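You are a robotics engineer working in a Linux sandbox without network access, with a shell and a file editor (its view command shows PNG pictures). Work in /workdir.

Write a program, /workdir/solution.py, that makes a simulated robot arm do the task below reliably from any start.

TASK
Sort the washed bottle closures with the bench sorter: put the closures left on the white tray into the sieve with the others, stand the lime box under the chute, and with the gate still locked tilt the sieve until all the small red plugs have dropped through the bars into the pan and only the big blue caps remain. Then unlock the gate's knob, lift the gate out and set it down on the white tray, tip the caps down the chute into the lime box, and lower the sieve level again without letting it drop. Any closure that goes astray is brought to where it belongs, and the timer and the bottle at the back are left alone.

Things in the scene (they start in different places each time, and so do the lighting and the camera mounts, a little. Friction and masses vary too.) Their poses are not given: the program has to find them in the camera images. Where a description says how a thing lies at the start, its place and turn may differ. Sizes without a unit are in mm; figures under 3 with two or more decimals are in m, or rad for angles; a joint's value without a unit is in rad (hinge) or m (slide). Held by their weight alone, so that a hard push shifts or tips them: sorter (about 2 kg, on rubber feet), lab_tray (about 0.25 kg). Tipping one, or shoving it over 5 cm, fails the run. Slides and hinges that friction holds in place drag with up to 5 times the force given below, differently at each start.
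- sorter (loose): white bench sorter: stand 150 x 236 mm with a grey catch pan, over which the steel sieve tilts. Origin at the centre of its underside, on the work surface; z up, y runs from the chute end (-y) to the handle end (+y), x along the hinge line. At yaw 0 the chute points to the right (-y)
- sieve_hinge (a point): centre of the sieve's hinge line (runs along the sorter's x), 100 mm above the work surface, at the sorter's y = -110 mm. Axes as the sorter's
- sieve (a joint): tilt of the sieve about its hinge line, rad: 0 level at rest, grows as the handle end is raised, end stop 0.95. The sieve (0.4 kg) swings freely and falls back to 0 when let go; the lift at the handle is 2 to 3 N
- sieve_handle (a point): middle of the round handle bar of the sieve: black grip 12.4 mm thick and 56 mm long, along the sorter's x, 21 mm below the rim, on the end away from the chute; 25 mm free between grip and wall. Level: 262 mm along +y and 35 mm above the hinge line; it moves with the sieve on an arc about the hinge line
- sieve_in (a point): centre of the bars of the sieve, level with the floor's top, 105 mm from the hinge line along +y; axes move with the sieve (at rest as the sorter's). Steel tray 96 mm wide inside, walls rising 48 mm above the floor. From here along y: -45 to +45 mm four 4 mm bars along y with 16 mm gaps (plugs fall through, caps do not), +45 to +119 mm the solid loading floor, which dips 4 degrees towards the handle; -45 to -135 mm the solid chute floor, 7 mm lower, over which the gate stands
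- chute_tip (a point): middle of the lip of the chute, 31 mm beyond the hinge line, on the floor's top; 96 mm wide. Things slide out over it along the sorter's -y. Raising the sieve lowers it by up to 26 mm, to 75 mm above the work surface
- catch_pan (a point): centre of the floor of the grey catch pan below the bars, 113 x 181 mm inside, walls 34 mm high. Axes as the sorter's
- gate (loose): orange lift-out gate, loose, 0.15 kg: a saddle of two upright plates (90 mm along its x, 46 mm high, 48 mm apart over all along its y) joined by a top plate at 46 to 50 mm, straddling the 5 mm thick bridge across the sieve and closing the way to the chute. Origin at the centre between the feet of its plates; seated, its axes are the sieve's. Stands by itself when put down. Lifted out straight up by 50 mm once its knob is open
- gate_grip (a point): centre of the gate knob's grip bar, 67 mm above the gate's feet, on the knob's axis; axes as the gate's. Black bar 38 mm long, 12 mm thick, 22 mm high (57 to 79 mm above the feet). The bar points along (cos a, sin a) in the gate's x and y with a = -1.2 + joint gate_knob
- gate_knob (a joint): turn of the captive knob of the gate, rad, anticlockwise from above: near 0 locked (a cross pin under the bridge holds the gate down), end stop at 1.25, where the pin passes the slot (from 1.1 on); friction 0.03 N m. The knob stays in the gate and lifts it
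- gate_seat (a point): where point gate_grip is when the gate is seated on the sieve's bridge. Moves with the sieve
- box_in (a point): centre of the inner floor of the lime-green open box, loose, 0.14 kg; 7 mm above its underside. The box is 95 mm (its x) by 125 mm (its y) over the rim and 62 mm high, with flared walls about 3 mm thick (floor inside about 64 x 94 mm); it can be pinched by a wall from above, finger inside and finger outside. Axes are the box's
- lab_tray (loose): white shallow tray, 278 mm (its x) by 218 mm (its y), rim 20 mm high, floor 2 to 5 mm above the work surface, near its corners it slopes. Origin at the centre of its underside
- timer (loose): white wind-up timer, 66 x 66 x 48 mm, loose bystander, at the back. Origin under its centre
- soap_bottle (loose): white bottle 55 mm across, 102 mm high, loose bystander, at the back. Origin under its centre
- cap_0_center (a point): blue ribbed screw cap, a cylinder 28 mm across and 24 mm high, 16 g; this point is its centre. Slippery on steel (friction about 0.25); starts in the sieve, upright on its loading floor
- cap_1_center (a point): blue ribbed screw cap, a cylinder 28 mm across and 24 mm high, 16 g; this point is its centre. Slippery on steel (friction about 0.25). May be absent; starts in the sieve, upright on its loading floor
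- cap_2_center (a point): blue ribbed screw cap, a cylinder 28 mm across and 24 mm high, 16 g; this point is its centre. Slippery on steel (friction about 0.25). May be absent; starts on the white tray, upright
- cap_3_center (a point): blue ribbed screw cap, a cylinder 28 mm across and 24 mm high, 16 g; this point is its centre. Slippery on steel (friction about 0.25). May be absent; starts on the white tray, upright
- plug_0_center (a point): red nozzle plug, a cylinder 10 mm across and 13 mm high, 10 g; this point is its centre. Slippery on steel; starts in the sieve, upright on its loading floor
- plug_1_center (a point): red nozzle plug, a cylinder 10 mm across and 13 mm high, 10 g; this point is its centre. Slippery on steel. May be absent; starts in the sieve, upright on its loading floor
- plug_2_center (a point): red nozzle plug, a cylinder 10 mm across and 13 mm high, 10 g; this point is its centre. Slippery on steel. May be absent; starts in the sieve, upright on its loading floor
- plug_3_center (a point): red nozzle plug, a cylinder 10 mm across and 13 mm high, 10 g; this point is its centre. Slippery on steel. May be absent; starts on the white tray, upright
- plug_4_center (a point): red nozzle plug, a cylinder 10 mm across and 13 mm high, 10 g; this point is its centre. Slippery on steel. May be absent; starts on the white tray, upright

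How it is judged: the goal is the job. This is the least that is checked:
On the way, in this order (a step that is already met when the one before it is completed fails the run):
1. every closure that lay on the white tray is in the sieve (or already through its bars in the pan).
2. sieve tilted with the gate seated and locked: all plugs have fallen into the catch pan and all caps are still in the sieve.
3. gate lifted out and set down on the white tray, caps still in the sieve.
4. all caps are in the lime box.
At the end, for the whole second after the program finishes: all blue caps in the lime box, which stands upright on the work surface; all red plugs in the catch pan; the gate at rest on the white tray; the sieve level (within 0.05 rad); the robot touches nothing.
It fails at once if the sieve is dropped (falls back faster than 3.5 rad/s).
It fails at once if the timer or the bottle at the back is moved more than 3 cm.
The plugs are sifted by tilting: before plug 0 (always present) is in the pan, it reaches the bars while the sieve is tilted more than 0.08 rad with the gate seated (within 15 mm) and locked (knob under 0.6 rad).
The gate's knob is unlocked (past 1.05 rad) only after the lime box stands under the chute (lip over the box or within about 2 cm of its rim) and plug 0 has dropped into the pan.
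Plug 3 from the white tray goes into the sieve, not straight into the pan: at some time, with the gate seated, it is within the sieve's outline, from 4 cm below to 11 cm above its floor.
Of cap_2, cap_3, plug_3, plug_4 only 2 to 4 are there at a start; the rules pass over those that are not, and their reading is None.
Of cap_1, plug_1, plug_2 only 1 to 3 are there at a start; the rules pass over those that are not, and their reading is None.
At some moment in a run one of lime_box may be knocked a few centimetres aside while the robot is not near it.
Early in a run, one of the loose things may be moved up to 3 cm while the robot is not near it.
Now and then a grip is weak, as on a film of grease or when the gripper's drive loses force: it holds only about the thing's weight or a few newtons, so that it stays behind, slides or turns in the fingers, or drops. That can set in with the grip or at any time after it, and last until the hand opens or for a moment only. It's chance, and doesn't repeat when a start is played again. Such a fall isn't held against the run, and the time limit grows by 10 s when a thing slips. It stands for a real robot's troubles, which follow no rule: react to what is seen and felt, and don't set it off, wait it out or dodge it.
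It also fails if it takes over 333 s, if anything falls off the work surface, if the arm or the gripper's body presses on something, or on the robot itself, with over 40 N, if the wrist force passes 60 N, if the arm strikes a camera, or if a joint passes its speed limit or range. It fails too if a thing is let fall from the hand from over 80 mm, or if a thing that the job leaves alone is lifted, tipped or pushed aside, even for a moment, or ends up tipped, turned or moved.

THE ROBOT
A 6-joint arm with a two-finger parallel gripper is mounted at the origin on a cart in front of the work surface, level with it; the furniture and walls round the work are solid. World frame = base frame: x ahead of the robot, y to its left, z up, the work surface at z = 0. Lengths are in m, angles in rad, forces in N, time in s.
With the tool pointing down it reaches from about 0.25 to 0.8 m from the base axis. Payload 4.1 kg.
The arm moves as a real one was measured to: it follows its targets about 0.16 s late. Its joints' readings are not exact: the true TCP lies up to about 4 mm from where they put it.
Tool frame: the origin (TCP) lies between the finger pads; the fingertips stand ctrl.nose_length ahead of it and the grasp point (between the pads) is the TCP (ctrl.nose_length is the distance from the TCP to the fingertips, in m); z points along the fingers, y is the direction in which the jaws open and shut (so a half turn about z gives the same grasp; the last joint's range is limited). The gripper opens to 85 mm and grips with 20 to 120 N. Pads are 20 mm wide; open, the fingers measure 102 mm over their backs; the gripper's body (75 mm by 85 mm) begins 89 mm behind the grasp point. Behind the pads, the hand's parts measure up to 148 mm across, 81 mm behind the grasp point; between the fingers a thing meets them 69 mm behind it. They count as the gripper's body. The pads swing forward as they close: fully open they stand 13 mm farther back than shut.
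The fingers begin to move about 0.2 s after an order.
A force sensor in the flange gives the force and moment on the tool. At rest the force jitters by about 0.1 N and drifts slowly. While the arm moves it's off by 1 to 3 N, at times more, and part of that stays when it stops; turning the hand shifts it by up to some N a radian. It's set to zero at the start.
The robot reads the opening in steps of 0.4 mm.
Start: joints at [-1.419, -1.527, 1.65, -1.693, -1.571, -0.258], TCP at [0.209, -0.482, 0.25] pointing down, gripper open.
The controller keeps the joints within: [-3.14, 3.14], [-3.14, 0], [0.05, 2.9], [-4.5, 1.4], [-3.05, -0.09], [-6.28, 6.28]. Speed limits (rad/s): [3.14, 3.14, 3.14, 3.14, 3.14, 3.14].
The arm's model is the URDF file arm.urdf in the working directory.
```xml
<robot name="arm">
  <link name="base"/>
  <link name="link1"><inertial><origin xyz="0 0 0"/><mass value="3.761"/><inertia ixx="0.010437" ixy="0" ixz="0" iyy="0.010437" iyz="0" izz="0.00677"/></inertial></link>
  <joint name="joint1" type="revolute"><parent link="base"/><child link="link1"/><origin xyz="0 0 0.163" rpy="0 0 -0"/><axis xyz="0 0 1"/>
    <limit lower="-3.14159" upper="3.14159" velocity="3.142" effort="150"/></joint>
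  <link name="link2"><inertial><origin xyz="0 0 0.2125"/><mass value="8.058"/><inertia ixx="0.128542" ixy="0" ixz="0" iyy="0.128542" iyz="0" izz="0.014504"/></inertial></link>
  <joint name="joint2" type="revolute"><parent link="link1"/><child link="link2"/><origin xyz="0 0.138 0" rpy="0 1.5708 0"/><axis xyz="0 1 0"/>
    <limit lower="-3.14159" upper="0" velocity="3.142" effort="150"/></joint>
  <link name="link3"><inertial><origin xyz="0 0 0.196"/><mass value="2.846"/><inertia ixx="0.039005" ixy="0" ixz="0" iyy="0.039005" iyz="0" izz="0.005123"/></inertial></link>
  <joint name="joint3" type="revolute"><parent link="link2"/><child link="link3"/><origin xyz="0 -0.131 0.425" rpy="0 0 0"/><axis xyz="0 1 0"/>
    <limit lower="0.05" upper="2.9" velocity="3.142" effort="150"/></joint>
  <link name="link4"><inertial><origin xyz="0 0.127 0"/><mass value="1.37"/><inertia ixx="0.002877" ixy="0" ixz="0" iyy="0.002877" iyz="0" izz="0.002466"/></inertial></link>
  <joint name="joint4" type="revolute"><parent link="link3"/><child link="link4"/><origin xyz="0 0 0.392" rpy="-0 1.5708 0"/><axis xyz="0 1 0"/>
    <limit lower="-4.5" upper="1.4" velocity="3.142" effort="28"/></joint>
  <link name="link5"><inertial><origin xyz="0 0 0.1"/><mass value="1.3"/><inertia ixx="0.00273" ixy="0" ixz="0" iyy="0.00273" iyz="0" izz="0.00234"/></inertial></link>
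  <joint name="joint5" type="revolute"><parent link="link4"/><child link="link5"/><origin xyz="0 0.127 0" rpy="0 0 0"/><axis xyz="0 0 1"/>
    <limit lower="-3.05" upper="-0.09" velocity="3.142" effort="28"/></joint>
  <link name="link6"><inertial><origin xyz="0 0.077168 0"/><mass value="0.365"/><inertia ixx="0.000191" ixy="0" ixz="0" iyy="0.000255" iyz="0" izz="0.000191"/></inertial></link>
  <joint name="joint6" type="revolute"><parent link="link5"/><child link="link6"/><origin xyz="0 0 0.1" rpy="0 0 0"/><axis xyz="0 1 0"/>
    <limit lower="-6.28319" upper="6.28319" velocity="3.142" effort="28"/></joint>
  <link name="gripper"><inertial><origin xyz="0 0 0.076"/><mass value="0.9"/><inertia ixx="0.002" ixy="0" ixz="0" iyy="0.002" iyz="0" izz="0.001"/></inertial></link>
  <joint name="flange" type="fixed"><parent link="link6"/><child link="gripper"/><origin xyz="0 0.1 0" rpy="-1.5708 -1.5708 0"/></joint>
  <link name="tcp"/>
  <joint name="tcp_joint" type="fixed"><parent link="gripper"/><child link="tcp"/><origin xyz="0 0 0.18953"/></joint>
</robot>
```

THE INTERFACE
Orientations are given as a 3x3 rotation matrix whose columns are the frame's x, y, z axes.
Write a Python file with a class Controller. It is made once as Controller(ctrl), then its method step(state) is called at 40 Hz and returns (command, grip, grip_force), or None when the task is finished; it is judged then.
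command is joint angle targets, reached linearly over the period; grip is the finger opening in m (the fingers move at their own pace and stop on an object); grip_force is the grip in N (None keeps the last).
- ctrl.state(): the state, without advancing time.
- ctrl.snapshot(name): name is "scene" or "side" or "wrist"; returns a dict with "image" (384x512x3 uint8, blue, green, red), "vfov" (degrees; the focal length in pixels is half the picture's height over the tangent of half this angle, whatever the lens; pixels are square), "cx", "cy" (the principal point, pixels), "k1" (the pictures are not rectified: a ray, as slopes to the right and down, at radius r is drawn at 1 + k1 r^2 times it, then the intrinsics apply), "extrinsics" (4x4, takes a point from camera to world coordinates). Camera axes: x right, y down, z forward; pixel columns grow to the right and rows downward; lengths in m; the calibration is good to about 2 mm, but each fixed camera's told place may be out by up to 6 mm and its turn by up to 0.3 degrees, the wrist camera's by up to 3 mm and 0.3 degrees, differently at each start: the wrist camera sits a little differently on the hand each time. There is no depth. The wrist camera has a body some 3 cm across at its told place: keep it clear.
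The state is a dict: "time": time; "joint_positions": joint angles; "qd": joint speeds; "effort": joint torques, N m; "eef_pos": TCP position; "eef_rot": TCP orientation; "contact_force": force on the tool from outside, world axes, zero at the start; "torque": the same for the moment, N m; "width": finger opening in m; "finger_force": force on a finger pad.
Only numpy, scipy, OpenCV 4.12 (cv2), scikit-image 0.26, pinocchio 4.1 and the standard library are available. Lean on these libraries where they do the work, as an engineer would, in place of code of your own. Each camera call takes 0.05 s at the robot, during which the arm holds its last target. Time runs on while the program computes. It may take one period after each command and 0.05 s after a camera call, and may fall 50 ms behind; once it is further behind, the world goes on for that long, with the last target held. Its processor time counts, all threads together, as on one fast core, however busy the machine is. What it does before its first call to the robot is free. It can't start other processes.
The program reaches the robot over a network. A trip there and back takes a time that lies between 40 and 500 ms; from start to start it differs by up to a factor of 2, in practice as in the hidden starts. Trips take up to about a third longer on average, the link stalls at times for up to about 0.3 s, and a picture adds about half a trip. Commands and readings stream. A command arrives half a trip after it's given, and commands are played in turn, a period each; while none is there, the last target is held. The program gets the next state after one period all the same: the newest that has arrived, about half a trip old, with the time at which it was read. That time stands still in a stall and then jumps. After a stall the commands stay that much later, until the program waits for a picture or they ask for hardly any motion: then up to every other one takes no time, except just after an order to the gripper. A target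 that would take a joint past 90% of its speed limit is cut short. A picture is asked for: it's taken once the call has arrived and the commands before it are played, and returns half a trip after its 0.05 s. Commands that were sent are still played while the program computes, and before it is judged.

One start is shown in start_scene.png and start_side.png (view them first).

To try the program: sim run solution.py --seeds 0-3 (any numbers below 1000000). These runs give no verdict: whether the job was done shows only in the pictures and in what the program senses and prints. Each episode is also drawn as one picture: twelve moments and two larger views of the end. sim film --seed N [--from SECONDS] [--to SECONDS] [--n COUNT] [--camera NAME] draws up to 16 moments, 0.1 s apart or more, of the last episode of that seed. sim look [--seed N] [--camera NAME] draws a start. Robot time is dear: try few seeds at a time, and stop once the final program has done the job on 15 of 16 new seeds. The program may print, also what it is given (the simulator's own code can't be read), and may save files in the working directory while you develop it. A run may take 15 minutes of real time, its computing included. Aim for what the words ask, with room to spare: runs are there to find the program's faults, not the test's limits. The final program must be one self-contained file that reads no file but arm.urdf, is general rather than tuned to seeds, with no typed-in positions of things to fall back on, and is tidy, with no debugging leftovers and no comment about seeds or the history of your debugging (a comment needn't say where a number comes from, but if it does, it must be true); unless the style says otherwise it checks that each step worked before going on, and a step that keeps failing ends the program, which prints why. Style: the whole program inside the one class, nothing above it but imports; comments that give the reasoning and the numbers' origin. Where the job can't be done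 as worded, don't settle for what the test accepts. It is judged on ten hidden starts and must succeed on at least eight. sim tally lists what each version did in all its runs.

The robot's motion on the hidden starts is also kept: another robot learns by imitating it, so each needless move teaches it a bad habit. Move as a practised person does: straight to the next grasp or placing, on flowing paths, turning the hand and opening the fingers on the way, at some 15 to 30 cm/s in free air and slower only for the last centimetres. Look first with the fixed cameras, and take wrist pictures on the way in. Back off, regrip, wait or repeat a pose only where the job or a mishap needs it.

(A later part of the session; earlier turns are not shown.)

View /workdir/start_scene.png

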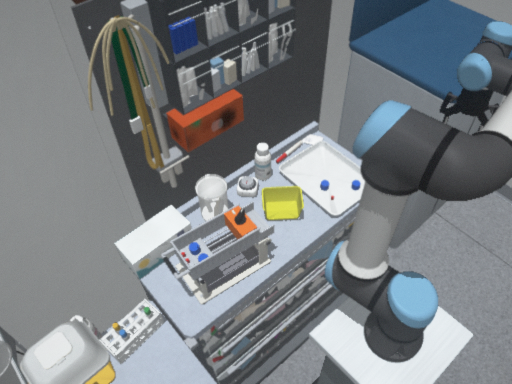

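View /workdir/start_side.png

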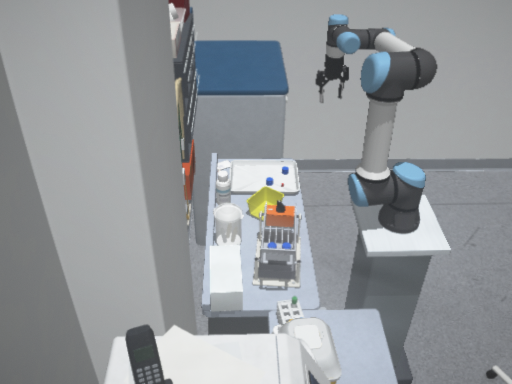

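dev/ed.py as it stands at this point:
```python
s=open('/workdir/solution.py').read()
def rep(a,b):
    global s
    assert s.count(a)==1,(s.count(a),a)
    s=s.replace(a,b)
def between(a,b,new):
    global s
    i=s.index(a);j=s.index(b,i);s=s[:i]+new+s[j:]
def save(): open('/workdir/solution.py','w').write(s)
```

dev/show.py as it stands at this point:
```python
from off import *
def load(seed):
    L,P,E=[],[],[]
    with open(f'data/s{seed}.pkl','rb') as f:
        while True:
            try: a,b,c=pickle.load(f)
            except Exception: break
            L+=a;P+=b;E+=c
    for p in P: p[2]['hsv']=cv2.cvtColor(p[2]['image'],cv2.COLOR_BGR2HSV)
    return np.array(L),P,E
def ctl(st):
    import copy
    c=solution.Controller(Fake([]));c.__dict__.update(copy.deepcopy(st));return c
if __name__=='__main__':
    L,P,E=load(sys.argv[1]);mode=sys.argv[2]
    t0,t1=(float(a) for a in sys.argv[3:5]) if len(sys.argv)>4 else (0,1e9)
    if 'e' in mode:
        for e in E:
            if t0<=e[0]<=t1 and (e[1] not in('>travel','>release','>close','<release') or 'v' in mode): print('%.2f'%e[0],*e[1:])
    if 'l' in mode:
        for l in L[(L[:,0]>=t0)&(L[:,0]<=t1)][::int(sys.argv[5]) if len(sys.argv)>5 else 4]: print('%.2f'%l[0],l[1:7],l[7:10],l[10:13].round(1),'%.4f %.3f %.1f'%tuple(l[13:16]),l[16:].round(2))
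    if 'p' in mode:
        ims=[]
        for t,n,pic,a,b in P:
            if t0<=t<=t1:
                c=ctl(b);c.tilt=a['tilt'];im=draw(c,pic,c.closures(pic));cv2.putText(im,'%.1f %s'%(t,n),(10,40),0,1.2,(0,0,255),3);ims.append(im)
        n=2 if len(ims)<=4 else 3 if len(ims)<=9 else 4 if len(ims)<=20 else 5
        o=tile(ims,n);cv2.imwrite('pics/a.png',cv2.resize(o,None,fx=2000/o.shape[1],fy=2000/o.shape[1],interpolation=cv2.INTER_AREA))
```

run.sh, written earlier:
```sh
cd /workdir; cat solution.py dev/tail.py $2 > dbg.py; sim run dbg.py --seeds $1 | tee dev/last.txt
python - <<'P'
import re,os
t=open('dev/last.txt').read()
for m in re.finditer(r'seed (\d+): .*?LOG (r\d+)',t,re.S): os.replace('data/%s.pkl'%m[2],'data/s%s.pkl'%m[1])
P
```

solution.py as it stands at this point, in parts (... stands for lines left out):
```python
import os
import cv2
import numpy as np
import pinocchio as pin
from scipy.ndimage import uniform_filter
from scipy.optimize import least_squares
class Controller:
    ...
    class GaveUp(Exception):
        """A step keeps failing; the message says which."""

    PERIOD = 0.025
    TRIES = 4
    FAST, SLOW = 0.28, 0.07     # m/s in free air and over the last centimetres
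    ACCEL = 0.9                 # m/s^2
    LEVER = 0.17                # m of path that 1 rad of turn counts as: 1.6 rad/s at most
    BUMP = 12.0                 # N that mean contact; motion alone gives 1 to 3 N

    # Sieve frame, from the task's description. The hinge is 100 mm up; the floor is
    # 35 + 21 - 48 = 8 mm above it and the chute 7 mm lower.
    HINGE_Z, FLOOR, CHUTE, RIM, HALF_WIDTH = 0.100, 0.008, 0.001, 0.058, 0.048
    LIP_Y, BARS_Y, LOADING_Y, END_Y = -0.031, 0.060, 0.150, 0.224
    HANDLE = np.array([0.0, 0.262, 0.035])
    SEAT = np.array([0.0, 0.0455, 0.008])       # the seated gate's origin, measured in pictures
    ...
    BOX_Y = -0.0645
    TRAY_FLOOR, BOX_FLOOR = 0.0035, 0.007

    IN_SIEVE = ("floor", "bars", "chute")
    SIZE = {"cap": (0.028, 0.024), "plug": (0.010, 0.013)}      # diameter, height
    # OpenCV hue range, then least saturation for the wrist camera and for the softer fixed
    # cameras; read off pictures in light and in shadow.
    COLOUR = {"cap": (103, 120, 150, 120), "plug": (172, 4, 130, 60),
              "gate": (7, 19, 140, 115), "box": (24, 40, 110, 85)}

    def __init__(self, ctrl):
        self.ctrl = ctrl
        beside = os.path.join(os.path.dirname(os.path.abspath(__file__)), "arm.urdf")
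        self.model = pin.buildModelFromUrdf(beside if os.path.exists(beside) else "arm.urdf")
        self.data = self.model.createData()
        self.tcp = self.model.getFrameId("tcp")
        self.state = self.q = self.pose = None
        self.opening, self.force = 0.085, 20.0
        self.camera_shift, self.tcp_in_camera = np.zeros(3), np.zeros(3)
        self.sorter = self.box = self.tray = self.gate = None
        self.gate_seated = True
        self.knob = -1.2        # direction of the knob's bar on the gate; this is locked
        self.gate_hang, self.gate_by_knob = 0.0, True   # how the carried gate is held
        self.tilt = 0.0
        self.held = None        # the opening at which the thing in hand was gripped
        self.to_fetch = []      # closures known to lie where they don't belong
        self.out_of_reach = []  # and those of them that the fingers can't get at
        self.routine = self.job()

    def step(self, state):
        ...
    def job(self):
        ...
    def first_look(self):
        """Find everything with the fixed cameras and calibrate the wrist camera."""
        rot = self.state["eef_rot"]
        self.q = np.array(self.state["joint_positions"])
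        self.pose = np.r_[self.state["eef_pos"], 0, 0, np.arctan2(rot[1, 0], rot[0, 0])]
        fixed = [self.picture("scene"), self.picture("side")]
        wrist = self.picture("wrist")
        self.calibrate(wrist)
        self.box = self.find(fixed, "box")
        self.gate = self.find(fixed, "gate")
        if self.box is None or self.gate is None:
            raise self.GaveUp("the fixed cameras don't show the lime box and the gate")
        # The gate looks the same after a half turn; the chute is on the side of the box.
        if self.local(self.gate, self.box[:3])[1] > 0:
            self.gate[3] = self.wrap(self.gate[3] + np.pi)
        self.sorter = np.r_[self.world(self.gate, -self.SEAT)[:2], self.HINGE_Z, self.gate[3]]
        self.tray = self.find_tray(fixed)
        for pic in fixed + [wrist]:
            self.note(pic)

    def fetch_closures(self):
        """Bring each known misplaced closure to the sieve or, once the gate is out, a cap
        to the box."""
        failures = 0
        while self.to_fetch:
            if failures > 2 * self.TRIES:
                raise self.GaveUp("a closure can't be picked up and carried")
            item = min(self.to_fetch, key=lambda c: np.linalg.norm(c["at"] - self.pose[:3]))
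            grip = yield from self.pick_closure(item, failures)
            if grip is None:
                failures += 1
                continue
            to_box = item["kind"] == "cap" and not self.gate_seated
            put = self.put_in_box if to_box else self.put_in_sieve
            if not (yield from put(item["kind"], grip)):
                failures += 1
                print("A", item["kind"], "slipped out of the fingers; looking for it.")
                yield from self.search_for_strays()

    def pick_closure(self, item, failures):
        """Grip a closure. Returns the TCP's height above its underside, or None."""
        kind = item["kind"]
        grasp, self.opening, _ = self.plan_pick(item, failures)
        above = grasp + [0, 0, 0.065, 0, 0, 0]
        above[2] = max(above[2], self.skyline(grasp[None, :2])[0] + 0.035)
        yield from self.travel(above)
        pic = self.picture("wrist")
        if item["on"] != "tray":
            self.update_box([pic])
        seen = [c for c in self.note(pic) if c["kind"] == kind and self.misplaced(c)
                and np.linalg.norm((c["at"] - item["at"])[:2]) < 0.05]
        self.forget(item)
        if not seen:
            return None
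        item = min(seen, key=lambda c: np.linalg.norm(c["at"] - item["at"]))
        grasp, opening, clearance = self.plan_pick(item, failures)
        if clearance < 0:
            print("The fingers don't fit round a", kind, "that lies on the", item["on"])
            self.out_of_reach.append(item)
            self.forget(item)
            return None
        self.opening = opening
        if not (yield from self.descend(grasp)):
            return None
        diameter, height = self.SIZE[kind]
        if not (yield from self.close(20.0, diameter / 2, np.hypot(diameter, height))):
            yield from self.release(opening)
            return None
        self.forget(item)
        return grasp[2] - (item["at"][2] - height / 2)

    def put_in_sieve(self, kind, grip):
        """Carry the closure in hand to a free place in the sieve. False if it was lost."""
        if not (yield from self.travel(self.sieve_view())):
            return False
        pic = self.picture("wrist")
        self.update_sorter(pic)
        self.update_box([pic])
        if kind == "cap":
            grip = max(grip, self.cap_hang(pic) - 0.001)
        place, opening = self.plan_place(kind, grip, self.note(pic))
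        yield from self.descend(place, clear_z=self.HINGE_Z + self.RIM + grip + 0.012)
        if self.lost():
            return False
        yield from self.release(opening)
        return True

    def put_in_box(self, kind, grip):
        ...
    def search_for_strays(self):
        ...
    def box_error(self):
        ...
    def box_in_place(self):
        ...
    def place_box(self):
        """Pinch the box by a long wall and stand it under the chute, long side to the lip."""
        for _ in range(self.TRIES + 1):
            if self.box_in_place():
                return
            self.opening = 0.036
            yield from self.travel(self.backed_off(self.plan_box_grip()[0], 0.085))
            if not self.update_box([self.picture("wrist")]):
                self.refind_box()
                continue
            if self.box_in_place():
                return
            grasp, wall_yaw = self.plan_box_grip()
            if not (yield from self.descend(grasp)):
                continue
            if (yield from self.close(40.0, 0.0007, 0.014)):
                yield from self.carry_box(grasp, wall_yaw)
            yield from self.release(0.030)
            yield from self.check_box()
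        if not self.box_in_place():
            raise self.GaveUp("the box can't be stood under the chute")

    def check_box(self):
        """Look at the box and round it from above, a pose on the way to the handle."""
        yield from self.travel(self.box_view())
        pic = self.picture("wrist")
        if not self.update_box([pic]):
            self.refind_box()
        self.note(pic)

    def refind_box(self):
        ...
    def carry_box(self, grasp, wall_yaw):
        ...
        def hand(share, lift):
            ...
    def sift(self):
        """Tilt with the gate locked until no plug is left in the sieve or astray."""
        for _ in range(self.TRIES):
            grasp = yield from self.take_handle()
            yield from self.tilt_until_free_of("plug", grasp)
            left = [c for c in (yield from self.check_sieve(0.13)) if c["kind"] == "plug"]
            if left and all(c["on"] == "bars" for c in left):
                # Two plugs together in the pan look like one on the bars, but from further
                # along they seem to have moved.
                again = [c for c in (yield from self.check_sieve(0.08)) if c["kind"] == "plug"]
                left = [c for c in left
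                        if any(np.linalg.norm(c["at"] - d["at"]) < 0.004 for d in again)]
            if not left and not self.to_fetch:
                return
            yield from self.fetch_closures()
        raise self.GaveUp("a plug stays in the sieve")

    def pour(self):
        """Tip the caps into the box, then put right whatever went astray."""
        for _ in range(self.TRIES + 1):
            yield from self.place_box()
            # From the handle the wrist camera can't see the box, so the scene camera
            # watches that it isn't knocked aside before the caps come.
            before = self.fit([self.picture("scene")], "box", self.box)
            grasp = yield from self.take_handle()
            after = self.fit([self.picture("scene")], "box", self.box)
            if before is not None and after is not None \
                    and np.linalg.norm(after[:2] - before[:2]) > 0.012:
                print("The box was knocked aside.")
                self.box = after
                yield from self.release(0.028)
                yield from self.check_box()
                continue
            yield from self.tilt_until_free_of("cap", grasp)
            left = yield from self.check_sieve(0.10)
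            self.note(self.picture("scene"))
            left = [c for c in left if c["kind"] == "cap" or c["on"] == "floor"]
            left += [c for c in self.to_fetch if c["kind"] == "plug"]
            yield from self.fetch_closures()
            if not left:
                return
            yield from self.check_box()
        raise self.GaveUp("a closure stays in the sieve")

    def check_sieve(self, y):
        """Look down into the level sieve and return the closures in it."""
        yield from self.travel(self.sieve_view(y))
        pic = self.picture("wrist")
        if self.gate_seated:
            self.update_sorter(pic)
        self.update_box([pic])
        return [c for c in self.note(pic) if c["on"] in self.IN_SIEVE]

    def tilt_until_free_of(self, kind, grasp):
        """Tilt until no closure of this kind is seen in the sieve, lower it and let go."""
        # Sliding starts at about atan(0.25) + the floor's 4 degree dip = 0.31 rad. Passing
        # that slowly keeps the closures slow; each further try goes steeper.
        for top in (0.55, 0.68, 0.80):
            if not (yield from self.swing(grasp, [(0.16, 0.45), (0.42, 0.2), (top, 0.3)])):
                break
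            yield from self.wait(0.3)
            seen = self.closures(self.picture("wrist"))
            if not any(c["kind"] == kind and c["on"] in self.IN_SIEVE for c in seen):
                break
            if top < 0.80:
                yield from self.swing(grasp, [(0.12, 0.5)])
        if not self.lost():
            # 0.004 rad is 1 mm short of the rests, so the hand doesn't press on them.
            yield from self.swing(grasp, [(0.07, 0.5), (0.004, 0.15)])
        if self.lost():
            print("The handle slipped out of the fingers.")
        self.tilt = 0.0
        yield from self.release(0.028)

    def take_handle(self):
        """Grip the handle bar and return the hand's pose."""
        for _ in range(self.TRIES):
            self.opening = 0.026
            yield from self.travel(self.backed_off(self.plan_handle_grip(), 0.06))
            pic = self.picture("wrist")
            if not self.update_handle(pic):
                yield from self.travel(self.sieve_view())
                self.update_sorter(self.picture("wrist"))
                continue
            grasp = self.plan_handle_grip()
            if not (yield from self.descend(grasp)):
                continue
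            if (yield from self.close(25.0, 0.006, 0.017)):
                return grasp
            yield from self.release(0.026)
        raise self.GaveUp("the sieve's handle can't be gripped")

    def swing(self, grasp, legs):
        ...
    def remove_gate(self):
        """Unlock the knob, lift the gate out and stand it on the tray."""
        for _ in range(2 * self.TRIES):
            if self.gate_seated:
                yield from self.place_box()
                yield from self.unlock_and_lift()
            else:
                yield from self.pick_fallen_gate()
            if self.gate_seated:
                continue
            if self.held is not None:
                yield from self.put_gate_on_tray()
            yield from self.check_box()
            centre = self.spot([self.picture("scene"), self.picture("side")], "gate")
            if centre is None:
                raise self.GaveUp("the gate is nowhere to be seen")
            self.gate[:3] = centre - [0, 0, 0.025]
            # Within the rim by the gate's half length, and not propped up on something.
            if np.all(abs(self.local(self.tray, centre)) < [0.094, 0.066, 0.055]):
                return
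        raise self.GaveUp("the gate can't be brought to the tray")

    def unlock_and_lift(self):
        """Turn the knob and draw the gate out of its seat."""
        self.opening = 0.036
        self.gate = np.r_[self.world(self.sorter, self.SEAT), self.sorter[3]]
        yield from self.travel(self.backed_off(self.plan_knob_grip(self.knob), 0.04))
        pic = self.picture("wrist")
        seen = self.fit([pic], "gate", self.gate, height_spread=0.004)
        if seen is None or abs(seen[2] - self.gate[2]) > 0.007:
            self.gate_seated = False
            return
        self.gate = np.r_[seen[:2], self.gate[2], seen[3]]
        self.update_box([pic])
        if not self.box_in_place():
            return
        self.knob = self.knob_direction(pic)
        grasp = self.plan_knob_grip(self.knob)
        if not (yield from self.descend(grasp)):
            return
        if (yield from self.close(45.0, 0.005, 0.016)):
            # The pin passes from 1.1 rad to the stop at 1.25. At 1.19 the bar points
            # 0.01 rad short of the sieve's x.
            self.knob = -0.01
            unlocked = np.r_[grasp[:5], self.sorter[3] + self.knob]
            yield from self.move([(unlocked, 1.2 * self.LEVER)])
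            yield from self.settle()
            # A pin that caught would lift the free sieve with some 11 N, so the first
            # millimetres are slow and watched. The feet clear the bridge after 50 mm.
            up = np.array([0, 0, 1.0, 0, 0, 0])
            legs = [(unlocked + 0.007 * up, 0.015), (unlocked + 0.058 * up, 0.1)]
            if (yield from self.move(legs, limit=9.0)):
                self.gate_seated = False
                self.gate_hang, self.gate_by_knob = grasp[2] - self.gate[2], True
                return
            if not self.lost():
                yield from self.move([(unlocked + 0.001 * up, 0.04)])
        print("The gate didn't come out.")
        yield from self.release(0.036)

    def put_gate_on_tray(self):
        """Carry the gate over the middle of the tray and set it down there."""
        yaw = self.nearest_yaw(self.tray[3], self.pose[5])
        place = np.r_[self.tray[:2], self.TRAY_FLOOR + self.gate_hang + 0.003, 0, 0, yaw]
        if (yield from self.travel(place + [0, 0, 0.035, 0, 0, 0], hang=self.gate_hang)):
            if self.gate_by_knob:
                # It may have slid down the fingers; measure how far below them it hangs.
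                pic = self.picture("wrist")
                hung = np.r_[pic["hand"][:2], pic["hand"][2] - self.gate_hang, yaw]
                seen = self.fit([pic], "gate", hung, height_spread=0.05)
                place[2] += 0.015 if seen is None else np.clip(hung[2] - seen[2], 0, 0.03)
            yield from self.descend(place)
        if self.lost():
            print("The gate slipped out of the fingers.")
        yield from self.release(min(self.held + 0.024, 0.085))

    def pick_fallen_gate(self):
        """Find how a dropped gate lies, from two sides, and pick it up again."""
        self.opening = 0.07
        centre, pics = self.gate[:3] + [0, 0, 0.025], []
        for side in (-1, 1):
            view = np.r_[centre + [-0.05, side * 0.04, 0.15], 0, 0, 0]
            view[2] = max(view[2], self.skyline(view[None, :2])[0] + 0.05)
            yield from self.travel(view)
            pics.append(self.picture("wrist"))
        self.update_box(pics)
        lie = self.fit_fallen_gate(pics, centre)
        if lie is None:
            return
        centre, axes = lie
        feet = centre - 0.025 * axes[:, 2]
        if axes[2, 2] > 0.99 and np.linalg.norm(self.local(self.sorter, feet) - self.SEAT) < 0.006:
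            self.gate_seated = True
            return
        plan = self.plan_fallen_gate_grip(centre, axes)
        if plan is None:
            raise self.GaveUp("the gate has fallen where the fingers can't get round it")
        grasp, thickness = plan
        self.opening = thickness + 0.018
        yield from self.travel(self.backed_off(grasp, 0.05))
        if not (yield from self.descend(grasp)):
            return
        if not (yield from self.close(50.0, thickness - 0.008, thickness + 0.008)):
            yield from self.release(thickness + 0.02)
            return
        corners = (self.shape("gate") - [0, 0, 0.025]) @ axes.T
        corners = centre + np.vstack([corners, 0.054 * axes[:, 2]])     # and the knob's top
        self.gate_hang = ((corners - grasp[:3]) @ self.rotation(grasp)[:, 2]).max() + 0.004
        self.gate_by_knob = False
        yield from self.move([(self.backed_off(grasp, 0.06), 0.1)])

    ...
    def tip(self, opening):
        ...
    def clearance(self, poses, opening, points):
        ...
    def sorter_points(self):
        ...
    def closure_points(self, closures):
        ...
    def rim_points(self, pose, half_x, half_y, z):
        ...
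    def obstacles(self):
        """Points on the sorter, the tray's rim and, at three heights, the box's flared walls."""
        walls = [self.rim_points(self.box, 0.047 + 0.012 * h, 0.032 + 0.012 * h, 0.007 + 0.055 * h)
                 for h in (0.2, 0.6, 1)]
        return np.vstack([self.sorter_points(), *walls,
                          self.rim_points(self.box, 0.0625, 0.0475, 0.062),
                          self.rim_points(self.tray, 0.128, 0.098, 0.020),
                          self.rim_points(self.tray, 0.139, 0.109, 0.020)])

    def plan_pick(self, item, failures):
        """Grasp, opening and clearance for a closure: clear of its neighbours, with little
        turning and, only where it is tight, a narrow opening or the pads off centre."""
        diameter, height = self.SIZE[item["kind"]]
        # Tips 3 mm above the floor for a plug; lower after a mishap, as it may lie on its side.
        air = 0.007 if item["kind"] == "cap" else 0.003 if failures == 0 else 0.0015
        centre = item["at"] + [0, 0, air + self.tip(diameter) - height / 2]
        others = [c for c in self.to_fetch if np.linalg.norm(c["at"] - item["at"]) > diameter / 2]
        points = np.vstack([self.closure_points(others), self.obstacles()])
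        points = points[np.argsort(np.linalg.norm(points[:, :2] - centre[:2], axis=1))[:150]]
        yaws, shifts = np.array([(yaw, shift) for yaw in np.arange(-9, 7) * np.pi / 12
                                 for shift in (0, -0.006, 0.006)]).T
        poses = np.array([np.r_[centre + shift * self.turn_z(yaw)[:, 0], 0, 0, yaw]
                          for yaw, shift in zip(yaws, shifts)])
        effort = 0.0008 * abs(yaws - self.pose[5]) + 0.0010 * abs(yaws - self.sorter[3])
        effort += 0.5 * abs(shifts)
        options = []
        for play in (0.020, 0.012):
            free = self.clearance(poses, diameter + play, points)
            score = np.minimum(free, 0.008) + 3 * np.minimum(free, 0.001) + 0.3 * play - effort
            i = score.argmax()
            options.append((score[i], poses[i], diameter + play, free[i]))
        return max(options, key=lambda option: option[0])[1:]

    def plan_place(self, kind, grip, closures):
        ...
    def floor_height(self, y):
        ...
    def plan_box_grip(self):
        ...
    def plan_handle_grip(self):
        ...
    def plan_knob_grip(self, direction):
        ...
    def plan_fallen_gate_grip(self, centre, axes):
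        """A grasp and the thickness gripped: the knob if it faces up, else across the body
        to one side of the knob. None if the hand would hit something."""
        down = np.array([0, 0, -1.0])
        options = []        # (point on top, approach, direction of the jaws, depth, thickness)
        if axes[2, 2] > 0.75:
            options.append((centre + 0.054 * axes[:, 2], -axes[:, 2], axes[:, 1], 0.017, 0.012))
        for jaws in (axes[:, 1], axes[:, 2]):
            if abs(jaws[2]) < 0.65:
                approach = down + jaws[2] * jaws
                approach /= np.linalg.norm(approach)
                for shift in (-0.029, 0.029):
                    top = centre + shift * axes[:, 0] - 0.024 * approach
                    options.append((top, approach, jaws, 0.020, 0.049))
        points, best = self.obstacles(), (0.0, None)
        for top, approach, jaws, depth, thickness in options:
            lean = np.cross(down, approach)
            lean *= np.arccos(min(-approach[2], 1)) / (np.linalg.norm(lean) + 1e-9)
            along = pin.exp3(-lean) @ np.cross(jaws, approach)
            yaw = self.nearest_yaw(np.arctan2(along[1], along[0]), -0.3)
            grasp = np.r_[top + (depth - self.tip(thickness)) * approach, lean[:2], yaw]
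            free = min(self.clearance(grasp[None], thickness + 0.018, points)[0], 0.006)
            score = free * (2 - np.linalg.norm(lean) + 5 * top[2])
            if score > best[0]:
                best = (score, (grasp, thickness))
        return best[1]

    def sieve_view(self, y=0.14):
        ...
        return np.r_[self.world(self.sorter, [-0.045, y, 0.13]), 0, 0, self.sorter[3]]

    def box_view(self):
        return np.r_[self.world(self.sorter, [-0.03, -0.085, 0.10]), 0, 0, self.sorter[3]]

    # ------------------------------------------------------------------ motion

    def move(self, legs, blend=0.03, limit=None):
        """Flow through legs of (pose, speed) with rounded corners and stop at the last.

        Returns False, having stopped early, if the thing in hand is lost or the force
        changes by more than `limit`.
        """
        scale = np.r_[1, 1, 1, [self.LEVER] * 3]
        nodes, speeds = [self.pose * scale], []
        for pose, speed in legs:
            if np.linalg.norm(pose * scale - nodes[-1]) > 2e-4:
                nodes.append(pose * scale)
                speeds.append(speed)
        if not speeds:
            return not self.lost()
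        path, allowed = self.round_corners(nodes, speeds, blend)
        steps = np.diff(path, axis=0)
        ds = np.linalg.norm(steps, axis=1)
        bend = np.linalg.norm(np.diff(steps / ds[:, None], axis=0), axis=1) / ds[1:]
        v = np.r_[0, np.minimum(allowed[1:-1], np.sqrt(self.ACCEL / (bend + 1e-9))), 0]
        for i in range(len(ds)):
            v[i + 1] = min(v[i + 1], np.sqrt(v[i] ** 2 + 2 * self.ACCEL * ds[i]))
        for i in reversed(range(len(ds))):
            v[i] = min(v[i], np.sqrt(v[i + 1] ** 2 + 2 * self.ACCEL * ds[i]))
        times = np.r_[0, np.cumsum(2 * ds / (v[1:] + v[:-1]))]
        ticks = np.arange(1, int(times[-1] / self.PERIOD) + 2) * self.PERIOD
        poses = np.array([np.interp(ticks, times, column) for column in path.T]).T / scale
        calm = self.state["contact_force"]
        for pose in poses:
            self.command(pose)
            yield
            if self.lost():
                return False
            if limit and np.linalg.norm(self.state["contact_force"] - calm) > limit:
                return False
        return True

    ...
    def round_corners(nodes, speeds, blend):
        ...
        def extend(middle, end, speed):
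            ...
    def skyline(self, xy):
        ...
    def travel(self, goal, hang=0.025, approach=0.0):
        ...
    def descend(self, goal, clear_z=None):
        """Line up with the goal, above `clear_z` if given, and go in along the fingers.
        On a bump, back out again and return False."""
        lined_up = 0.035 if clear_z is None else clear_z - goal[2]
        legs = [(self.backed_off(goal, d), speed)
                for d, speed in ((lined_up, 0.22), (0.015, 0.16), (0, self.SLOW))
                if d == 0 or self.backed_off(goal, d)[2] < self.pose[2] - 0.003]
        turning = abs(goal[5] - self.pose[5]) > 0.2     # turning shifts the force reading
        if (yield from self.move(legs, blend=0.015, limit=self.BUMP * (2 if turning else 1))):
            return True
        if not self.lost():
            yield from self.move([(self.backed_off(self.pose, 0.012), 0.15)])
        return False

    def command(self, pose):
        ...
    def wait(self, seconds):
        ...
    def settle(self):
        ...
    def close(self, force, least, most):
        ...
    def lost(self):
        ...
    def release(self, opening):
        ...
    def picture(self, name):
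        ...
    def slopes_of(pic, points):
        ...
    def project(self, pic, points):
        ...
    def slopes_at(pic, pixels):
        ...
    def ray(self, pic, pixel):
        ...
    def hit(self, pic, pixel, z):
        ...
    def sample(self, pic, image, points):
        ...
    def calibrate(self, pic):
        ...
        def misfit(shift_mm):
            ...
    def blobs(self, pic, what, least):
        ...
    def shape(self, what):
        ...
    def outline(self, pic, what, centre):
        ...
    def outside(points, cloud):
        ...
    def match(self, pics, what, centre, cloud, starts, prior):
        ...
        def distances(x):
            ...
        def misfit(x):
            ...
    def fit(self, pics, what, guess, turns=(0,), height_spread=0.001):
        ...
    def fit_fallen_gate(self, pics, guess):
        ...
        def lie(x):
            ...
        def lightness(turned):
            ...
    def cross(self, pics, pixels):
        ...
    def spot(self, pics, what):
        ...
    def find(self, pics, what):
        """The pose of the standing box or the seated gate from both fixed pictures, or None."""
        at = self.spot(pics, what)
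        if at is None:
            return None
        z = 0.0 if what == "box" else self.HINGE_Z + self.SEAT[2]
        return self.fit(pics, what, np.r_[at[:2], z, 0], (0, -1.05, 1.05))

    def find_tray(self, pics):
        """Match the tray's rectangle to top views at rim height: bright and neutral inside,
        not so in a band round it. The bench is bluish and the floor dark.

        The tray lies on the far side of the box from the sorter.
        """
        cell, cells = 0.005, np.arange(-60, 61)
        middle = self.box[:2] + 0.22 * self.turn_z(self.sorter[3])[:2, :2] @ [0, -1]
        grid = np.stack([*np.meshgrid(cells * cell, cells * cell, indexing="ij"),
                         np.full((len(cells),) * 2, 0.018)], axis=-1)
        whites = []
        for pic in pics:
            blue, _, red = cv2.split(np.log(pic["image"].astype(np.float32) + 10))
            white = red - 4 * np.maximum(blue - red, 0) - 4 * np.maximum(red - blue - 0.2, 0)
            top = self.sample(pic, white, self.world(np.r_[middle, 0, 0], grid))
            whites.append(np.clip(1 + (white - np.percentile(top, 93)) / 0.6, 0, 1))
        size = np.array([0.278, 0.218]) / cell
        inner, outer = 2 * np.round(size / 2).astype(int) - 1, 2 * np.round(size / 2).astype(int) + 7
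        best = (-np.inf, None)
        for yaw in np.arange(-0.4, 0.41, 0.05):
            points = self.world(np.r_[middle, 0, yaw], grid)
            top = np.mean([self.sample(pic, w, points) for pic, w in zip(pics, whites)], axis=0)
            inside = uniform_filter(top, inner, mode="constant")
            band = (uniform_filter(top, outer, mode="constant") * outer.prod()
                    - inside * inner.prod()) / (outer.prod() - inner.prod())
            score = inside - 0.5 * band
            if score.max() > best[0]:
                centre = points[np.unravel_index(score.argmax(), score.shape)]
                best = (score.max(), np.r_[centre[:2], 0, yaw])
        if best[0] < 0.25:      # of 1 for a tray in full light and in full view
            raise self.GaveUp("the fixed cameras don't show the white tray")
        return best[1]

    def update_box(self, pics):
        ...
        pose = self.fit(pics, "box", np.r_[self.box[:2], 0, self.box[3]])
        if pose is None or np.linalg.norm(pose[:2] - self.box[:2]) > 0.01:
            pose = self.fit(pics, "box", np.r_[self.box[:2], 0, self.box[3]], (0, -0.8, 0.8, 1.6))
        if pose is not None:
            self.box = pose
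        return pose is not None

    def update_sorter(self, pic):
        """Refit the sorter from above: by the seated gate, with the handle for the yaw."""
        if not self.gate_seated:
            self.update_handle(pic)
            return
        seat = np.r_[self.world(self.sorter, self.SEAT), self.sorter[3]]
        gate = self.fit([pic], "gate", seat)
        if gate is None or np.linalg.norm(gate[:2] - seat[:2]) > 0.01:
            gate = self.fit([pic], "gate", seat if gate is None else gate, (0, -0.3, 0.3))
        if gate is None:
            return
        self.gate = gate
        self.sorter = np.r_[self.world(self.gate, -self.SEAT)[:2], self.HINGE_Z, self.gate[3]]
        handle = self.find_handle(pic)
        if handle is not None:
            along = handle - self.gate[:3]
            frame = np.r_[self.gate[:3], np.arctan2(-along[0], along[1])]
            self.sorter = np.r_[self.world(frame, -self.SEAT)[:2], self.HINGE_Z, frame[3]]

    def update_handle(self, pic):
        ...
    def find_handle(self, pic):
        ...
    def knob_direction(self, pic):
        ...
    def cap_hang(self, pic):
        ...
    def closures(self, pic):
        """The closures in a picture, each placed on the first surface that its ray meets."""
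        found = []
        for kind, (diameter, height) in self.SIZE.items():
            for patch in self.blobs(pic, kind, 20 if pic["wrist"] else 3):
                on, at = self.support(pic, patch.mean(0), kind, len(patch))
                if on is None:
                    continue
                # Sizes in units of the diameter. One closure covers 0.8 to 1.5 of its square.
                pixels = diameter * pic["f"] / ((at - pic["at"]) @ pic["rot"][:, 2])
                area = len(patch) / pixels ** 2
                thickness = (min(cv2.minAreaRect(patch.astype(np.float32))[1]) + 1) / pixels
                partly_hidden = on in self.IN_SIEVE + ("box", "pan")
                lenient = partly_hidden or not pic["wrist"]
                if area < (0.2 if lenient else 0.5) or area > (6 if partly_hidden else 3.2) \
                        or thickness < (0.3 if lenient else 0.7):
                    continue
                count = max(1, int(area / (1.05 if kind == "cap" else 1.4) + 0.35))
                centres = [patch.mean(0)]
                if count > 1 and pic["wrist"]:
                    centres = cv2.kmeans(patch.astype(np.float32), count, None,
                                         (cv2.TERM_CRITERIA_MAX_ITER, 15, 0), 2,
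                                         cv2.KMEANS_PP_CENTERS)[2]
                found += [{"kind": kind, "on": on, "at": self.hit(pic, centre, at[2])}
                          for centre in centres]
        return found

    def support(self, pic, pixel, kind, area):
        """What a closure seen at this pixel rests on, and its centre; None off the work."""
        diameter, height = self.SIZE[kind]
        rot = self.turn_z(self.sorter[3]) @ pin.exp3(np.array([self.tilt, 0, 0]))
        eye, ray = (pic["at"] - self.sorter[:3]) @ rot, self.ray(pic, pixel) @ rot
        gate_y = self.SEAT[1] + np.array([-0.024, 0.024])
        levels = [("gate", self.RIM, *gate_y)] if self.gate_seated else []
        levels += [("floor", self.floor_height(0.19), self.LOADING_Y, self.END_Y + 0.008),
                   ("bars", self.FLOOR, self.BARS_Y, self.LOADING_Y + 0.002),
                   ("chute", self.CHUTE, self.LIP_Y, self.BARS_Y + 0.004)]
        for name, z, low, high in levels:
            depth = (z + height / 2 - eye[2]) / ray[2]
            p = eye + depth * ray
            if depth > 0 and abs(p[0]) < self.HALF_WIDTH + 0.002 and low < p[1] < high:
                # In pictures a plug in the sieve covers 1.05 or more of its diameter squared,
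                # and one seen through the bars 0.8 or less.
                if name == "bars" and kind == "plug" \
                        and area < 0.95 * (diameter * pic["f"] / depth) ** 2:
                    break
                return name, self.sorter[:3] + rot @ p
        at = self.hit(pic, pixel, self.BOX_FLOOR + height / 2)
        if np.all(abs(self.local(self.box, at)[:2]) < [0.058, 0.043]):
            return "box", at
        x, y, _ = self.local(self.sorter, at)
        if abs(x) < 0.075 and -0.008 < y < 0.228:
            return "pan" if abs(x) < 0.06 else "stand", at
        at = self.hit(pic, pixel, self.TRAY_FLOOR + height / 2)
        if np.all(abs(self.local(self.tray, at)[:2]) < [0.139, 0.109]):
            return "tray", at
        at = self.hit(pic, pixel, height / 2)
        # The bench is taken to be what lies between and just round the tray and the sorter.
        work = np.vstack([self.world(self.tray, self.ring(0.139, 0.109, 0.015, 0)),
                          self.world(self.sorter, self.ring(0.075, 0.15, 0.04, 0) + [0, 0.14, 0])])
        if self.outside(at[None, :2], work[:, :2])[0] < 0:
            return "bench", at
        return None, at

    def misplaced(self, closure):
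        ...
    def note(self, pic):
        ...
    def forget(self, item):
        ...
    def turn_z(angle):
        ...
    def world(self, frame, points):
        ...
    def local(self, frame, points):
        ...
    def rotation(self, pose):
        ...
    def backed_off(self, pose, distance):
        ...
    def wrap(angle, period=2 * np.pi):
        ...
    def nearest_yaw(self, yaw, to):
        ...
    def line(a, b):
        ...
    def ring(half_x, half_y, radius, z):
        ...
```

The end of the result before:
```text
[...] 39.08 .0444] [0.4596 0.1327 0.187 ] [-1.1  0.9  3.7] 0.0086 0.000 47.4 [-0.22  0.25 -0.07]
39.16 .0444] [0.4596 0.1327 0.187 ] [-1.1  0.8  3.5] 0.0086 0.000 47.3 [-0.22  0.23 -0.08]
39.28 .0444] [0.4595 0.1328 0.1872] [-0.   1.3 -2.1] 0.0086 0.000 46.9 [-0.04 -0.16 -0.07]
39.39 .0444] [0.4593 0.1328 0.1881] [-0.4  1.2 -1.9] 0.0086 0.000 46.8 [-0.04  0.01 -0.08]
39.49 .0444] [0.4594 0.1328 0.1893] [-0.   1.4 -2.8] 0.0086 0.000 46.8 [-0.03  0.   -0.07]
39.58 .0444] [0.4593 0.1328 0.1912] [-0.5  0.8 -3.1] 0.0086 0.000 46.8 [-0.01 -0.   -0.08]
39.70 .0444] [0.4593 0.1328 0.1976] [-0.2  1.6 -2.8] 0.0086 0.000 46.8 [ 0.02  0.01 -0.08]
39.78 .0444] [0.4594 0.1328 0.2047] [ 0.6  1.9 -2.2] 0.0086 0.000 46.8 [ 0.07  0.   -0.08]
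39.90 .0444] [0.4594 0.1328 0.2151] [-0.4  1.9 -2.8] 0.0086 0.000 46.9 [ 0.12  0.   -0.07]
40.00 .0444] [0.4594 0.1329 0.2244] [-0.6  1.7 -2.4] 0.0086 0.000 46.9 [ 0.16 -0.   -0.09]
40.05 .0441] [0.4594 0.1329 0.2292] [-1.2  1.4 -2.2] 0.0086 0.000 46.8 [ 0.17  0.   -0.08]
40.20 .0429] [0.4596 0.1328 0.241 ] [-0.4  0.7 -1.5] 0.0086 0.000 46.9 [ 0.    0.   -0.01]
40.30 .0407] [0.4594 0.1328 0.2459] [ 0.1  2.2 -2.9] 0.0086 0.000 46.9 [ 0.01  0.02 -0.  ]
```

```bash
cd /workdir; cat > dev/e2.py <<'E'
from ed import *
# fetch: report whether anything was delivered
rep('''        to the box."""
        failures = 0
''','''        to the box. Returns the kinds that were picked up."""
        failures, kinds = 0, set()
''')
rep('''            to_box = item''','''            kinds.add(item["kind"])
            to_box = item''')
rep('''                yield from self.search_for_strays()
''','''                yield from self.search_for_strays()
        return kinds
''')
rep('''            if not left and not self.to_fetch:
                return
            yield from self.fetch_closures()
''','''            fetched = yield from self.fetch_closures()
            if not left and "plug" not in fetched:
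                return
''')
between('    def pour','    def check_sieve','''    def pour(self):
        """Tip the caps into the box, then put right whatever went astray."""
        for _ in range(self.TRIES + 1):
            yield from self.place_box()
            box_from_scene = self.fit([self.scene], "box", self.box)
            grasp, wrist = yield from self.take_handle()
            # The box may have been knocked meanwhile. From here the wrist camera sees its far
            # end and the scene camera its near end; each is compared with its own last view.
            if self.sticks_out(wrist, self.box) or box_from_scene is not None \\
                    and self.sticks_out(self.picture("scene"), box_from_scene):
                print("The box seems to have been knocked aside.")
                yield from self.release(0.028)
                yield from self.check_box()
                continue
            yield from self.tilt_until_free_of("cap", grasp)
            left = [c for c in (yield from self.check_sieve(0.10))
                    if c["kind"] == "cap" or c["on"] == "floor"]
            self.note(self.picture("scene"))
            fetched = yield from self.fetch_closures()
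            if not left and "plug" not in fetched:
                return
            yield from self.check_box()
        raise self.GaveUp("the sieve can't be emptied into the box")

''')
rep('''            grasp = yield from self.take_handle()
            yield from self.tilt_until_free_of("plug"''','''            grasp, _ = yield from self.take_handle()
            yield from self.tilt_until_free_of("plug"''')
rep('''"""Grip the handle bar and return the hand's pose."""''','''"""Grip the handle bar. Returns the hand's pose and the picture taken on the way in."""''')
rep('''                return grasp
''','''                return grasp, pic
''')
rep('''        yield from self.travel(self.box_view())
        pic = self.picture("wrist")
        if not self.update_box([pic]):''','''        yield from self.travel(self.box_view())
        if not self.gate_seated:    # to check the gate by, and the box before the pouring
            self.scene = self.picture("scene")
        pic = self.picture("wrist")
        if not self.update_box([pic]):''')
rep('''        self.gate_seated = True
        self.knob''','''        self.scene = None       # the scene camera's picture at the last check of the box
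        self.gate_seated = True
        self.knob''')
between('''            yield from self.check_box()
            centre = self.spot''','''        raise self.GaveUp("the gate can't be brought''','''            yield from self.check_box()
            if self.gate_is_on_tray():
                return
''')
rep('''    def unlock_and_lift''','''    def gate_is_on_tray(self):
        """Look for the gate where it was put down and, failing that, everywhere."""
        standing = self.fit([self.scene], "gate", self.gate)
        if standing is not None and np.linalg.norm(standing[:3] - self.gate[:3]) < 0.02:
            centre = standing[:3] + [0, 0, 0.025]
        else:
            centre = self.spot([self.scene, self.picture("side")], "gate")
        if centre is None:
            raise self.GaveUp("the gate is nowhere to be seen")
        self.gate[:3] = centre - [0, 0, 0.025]
        # Within the rim by the gate's half length, and not propped up on something.
        return np.all(abs(self.local(self.tray, centre)) < [0.094, 0.066, 0.055])

    def unlock_and_lift''')
rep('''        if (yield from self.close(45.0, 0.005, 0.016)):''','''        unloaded = self.state["contact_force"][2]
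        if (yield from self.close(45.0, 0.005, 0.016)):''')
rep('self.move(legs, limit=9.0)','self.move(legs, within=(unloaded - 8, np.inf))')
rep('self.gate_hang + 0.003, 0, 0, yaw]','self.gate_hang + 0.002, 0, 0, yaw]')
rep('''                place[2] += 0.015 if seen is None else np.clip(hung[2] - seen[2], 0, 0.03)
            yield from self.descend(place)
''','''                slid = 0.017 if seen is None else hung[2] - seen[2]
                place[2] += np.clip(slid - 0.002, 0, 0.03)
            yield from self.descend(place)
        self.gate = np.r_[place[:2], self.TRAY_FLOOR, yaw]
''')
rep('self.cap_hang(pic) - 0.001','self.cap_hang(pic) - 0.004')
rep('blend=0.03, limit=None):','blend=0.03, within=(-np.inf, np.inf)):')
rep('''is lost or the force
        changes by more than `limit`.''','''is lost or the upward
        force on the tool leaves the range `within`.''')
rep('''        calm = self.state["contact_force"]
''','')
rep('''            if self.lost():
                return False
            if limit and np.linalg.norm(self.state["contact_force"] - calm) > limit:
                return False''','''            if self.lost() or not within[0] < self.state["contact_force"][2] < within[1]:
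                return False''')
rep('''        turning = abs(goal[5] - self.pose[5]) > 0.2     # turning shifts the force reading
        if (yield from self.move(legs, blend=0.015, limit=self.BUMP * (2 if turning else 1))):''','''        bump = self.state["contact_force"][2] + self.BUMP
        if (yield from self.move(legs, blend=0.015, within=(-np.inf, bump))):''')
rep('BUMP = 12.0 ','BUMP = 10.0 ')
rep('''    def update_sorter''','''    def sticks_out(self, pic, box):
        """True if the box shows more than 9 mm outside its outline for this pose, which is
        more than the cameras' errors make it. Unlike a fit, this works on a glimpse of it."""
        points = self.outline(pic, "box", box[:3] + [0, 0, 0.03])
        if len(points) < 10:
            return False
        hull = self.slopes_of(pic, self.world(box, self.shape("box")))
        depth = (box[:3] - pic["at"]) @ pic["rot"][:, 2]
        return np.percentile(self.outside(points, hull), 92) * depth > 0.009

    def update_sorter''')
# tray moved
rep('''        self.forget(item)
        if not seen:
            return None
        item = min(seen, key=lambda c: np.linalg.norm(c["at"] - item["at"]))
''','''        self.forget(item)
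        expected = item
        item = min(seen, key=lambda c: np.linalg.norm(c["at"] - expected["at"]), default=None)
        if expected["on"] == "tray" and (
                item is None or np.linalg.norm(item["at"] - expected["at"]) > 0.018):
            # Further off than the cameras disagree: the tray may have been moved.
            self.tray = self.find_tray([self.picture("scene"), self.picture("side")], self.tray)
            self.note(pic)
            if item is not None:
                item = min(self.to_fetch, key=lambda c: np.linalg.norm(c["at"] - item["at"]),
                           default=None)
        if item is None:
            return None
''')
rep('''        self.tray = self.find_tray(fixed)
''','''        self.tray = self.find_tray(fixed)
        if self.tray is None:
            raise self.GaveUp("the fixed cameras don't show the white tray")
''')
rep('def find_tray(self, pics):','def find_tray(self, pics, last=None):')
rep('''        The tray lies on the far side of the box from the sorter.
''','''        The tray lies on the far side of the box from the sorter. If it isn't made out, or
        not within 5 cm of its `last` pose, that is returned.
''')
rep('''        if best[0] < 0.25:      # of 1 for a tray in full light and in full view
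            raise self.GaveUp("the fixed cameras don't show the white tray")
        return best[1]''','''        # A tray in full light and in full view scores 1.
        if best[0] < 0.25 or last is not None and np.linalg.norm(best[1][:2] - last[:2]) > 0.05:
            return last
        return best[1]''')
rep('''the sorter, the tray's rim and, at three heights, the box's flared walls.''','''the sorter and, at three heights, on the box's flared walls.''')
rep(''',
                          self.rim_points(self.tray, 0.128, 0.098, 0.020),
                          self.rim_points(self.tray, 0.139, 0.109, 0.020)])''','])')
rep('''        effort += 0.5 * abs(shifts)
''','''        effort += 0.5 * abs(shifts)
        # The tray's rim is known to a centimetre only: it sways the choice, but bars none.
        rim = self.rim_points(self.tray, 0.133, 0.103, 0.020)
        effort -= 0.4 * np.minimum(self.clearance(poses, diameter + 0.02, rim), 0.012)
''')
rep('''points, best = self.obstacles(), (0.0, None)''','''points = np.vstack([self.obstacles(), self.rim_points(self.tray, 0.133, 0.103, 0.020)])
        best = (0.0, None)''')
rep('[:2]) < [0.139, 0.109]):','[:2]) < [0.149, 0.119]):')
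# supports
rep('''            if depth > 0 and abs(p[0]) < self.HALF_WIDTH + 0.002 and low < p[1] < high:
''','''            # Past the edge of the gate or the chute one sees what lies behind and below.
            edge = eye + (z - eye[2]) / ray[2] * ray if name in ("gate", "chute") else p
            if depth > 0 and abs(edge[0]) < self.HALF_WIDTH + 0.002 and low < edge[1] < high:
''')
rep('''        gate_y = self''','''        if self.gate_seated and kind == "plug":
            # Glare from the orange gate can turn its black knob red.
            knob = np.vstack([self.ring(0, 0, 0.018, z) for z in (0.05, 0.079)])
            knob = self.slopes_of(pic, self.world(self.sorter, knob + self.SEAT))
            if self.outside(self.slopes_at(pic, [pixel]), knob)[0] < 0:
                return None, None
        gate_y = self''')
rep('''                on, at = self.support(pic, patch.mean(0), kind, len(patch))
                if on is None:''','''                on, at = self.support(pic, patch.mean(0), kind, len(patch))
                if on is None or not self.gate_seated and np.linalg.norm(
                        self.hit(pic, patch.mean(0), self.gate[2] + 0.06)[:2]
                        - self.gate[:2]) < 0.03 and kind == "plug":''')
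rep('''                if on is None or not self.gate_seated and np.linalg.norm(
                        self.hit(pic, patch.mean(0), self.gate[2] + 0.06)[:2]
                        - self.gate[:2]) < 0.03 and kind == "plug":''','''                if on is None:''')
rep('''        if self.gate_seated and kind == "plug":
''','''        if kind == "plug":
''')
rep('self.world(self.sorter, knob + self.SEAT))','self.world(self.gate, knob))')
rep('self.ring(0, 0, 0.018, z)','self.ring(0, 0, 0.02, z)')
rep('(0.2 if lenient else 0.5)','(0.2 if lenient else 0.6)')
rep('"cap": (103, 120, 150, 120)','"cap": (103, 120, 135, 120)')
save()
E
python dev/e2.py; cat >> dev/tail.py <<'E'
    def sticks_out(s,pic,box):
        pts=s.outline(pic,'box',box[:3]+[0,0,.03]);v=None
        if len(pts): v=np.percentile(s.outside(pts,s.slopes_of(pic,s.world(box,s.shape('box')))),92)*((box[:3]-pic['at'])@pic['rot'][:,2])
        s.E.append((s.state['time'],'spill','%s %d %s'%(pic['wrist'],len(pts),v)));return super().sticks_out(pic,box)
E
cat > dev/t8.py <<'E'
from show import *
for seed in (0,1,2,3):
    L,P,E=load(seed)
    for t,n,pic,a,b in P:
        c=ctl(a)
        if (n=='wrist' and a['pose'][3]<-.4 and not a['held']) or (n=='scene' and a['held']):
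            pts=c.outline(pic,'box',c.box[:3]+[0,0,.03]);box=c.box
            print(seed,t,n,len(pts),len(pts) and np.percentile(c.outside(pts,c.slopes_of(pic,c.world(box,c.shape('box')))),92)*((box[:3]-pic['at'])@pic['rot'][:,2]))
E
python dev/t8.py; bash dev/run.sh 1,4-8 2>&1 | grep -v drawn
```

```text
0 43.1083 wrist 74 0.0010600587533886516
0 52.15 wrist 109 -0.0017739781902453222
1 33.075 wrist 89 0.00011259475815785971
1 43.0833 wrist 0 0
1 52.6167 wrist 0 0
1 62.7417 wrist 0 0
2 26.0167 wrist 76 -6.620949824828843e-05
2 47.7667 wrist 72 0.024495241477618952
2 49.35 scene 79 0.0069856351090611885
3 43.3 wrist 45 0.015322588771757753
3 70.6333 wrist 115 0.0015991674297618746
3 72.2083 scene 75 0.0009911332230164382
seed 1: ran (68.08 s, 0.05 s of it while the program computed)
  peaks (forces smoothed over 0.04 s; joint_speed as a share of its limit): {'wrist_N': 6.88, 'joint_speed': 0.54}
  printed:
    LOG r107314
    Done: caps in the box, plugs in the pan, gate on the tray, sieve level.
seed 4: ran (54.49 s, 0.05 s of it while the program computed)
  peaks (forces smoothed over 0.04 s; joint_speed as a share of its limit): {'wrist_N': 6.47, 'joint_speed': 0.4}
  printed:
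    LOG r112109
    Done: caps in the box, plugs in the pan, gate on the tray, sieve level.
seed 5: ran (64.48 s, 0.08 s of it while the program computed)
  peaks (forces smoothed over 0.04 s; joint_speed as a share of its limit): {'wrist_N': 6.97, 'joint_speed': 0.39}
  printed:
    LOG r116582
    Done: caps in the box, plugs in the pan, gate on the tray, sieve level.
seed 6: ran (68.15 s, 0.08 s of it while the program computed)
  peaks (forces smoothed over 0.04 s; joint_speed as a share of its limit): {'wrist_N': 6.52, 'joint_speed': 0.39}
  printed:
    LOG r105759
    Done: caps in the box, plugs in the pan, gate on the tray, sieve level.
seed 7: ran (54.89 s, 0.08 s of it while the program computed)
  peaks (forces smoothed over 0.04 s; joint_speed as a share of its limit): {'wrist_N': 6.6, 'joint_speed': 0.49}
  printed:
    LOG r137415
    Done: caps in the box, plugs in the pan, gate on the tray, sieve level.
seed 8: ran (80.04 s, 0.09 s of it while the program computed)
  peaks (forces smoothed over 0.04 s; joint_speed as a share of its limit): {'wrist_N': 6.73, 'joint_speed': 0.44}
  printed:
    LOG r138357
    Done: caps in the box, plugs in the pan, gate on the tray, sieve level.
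6 run
```

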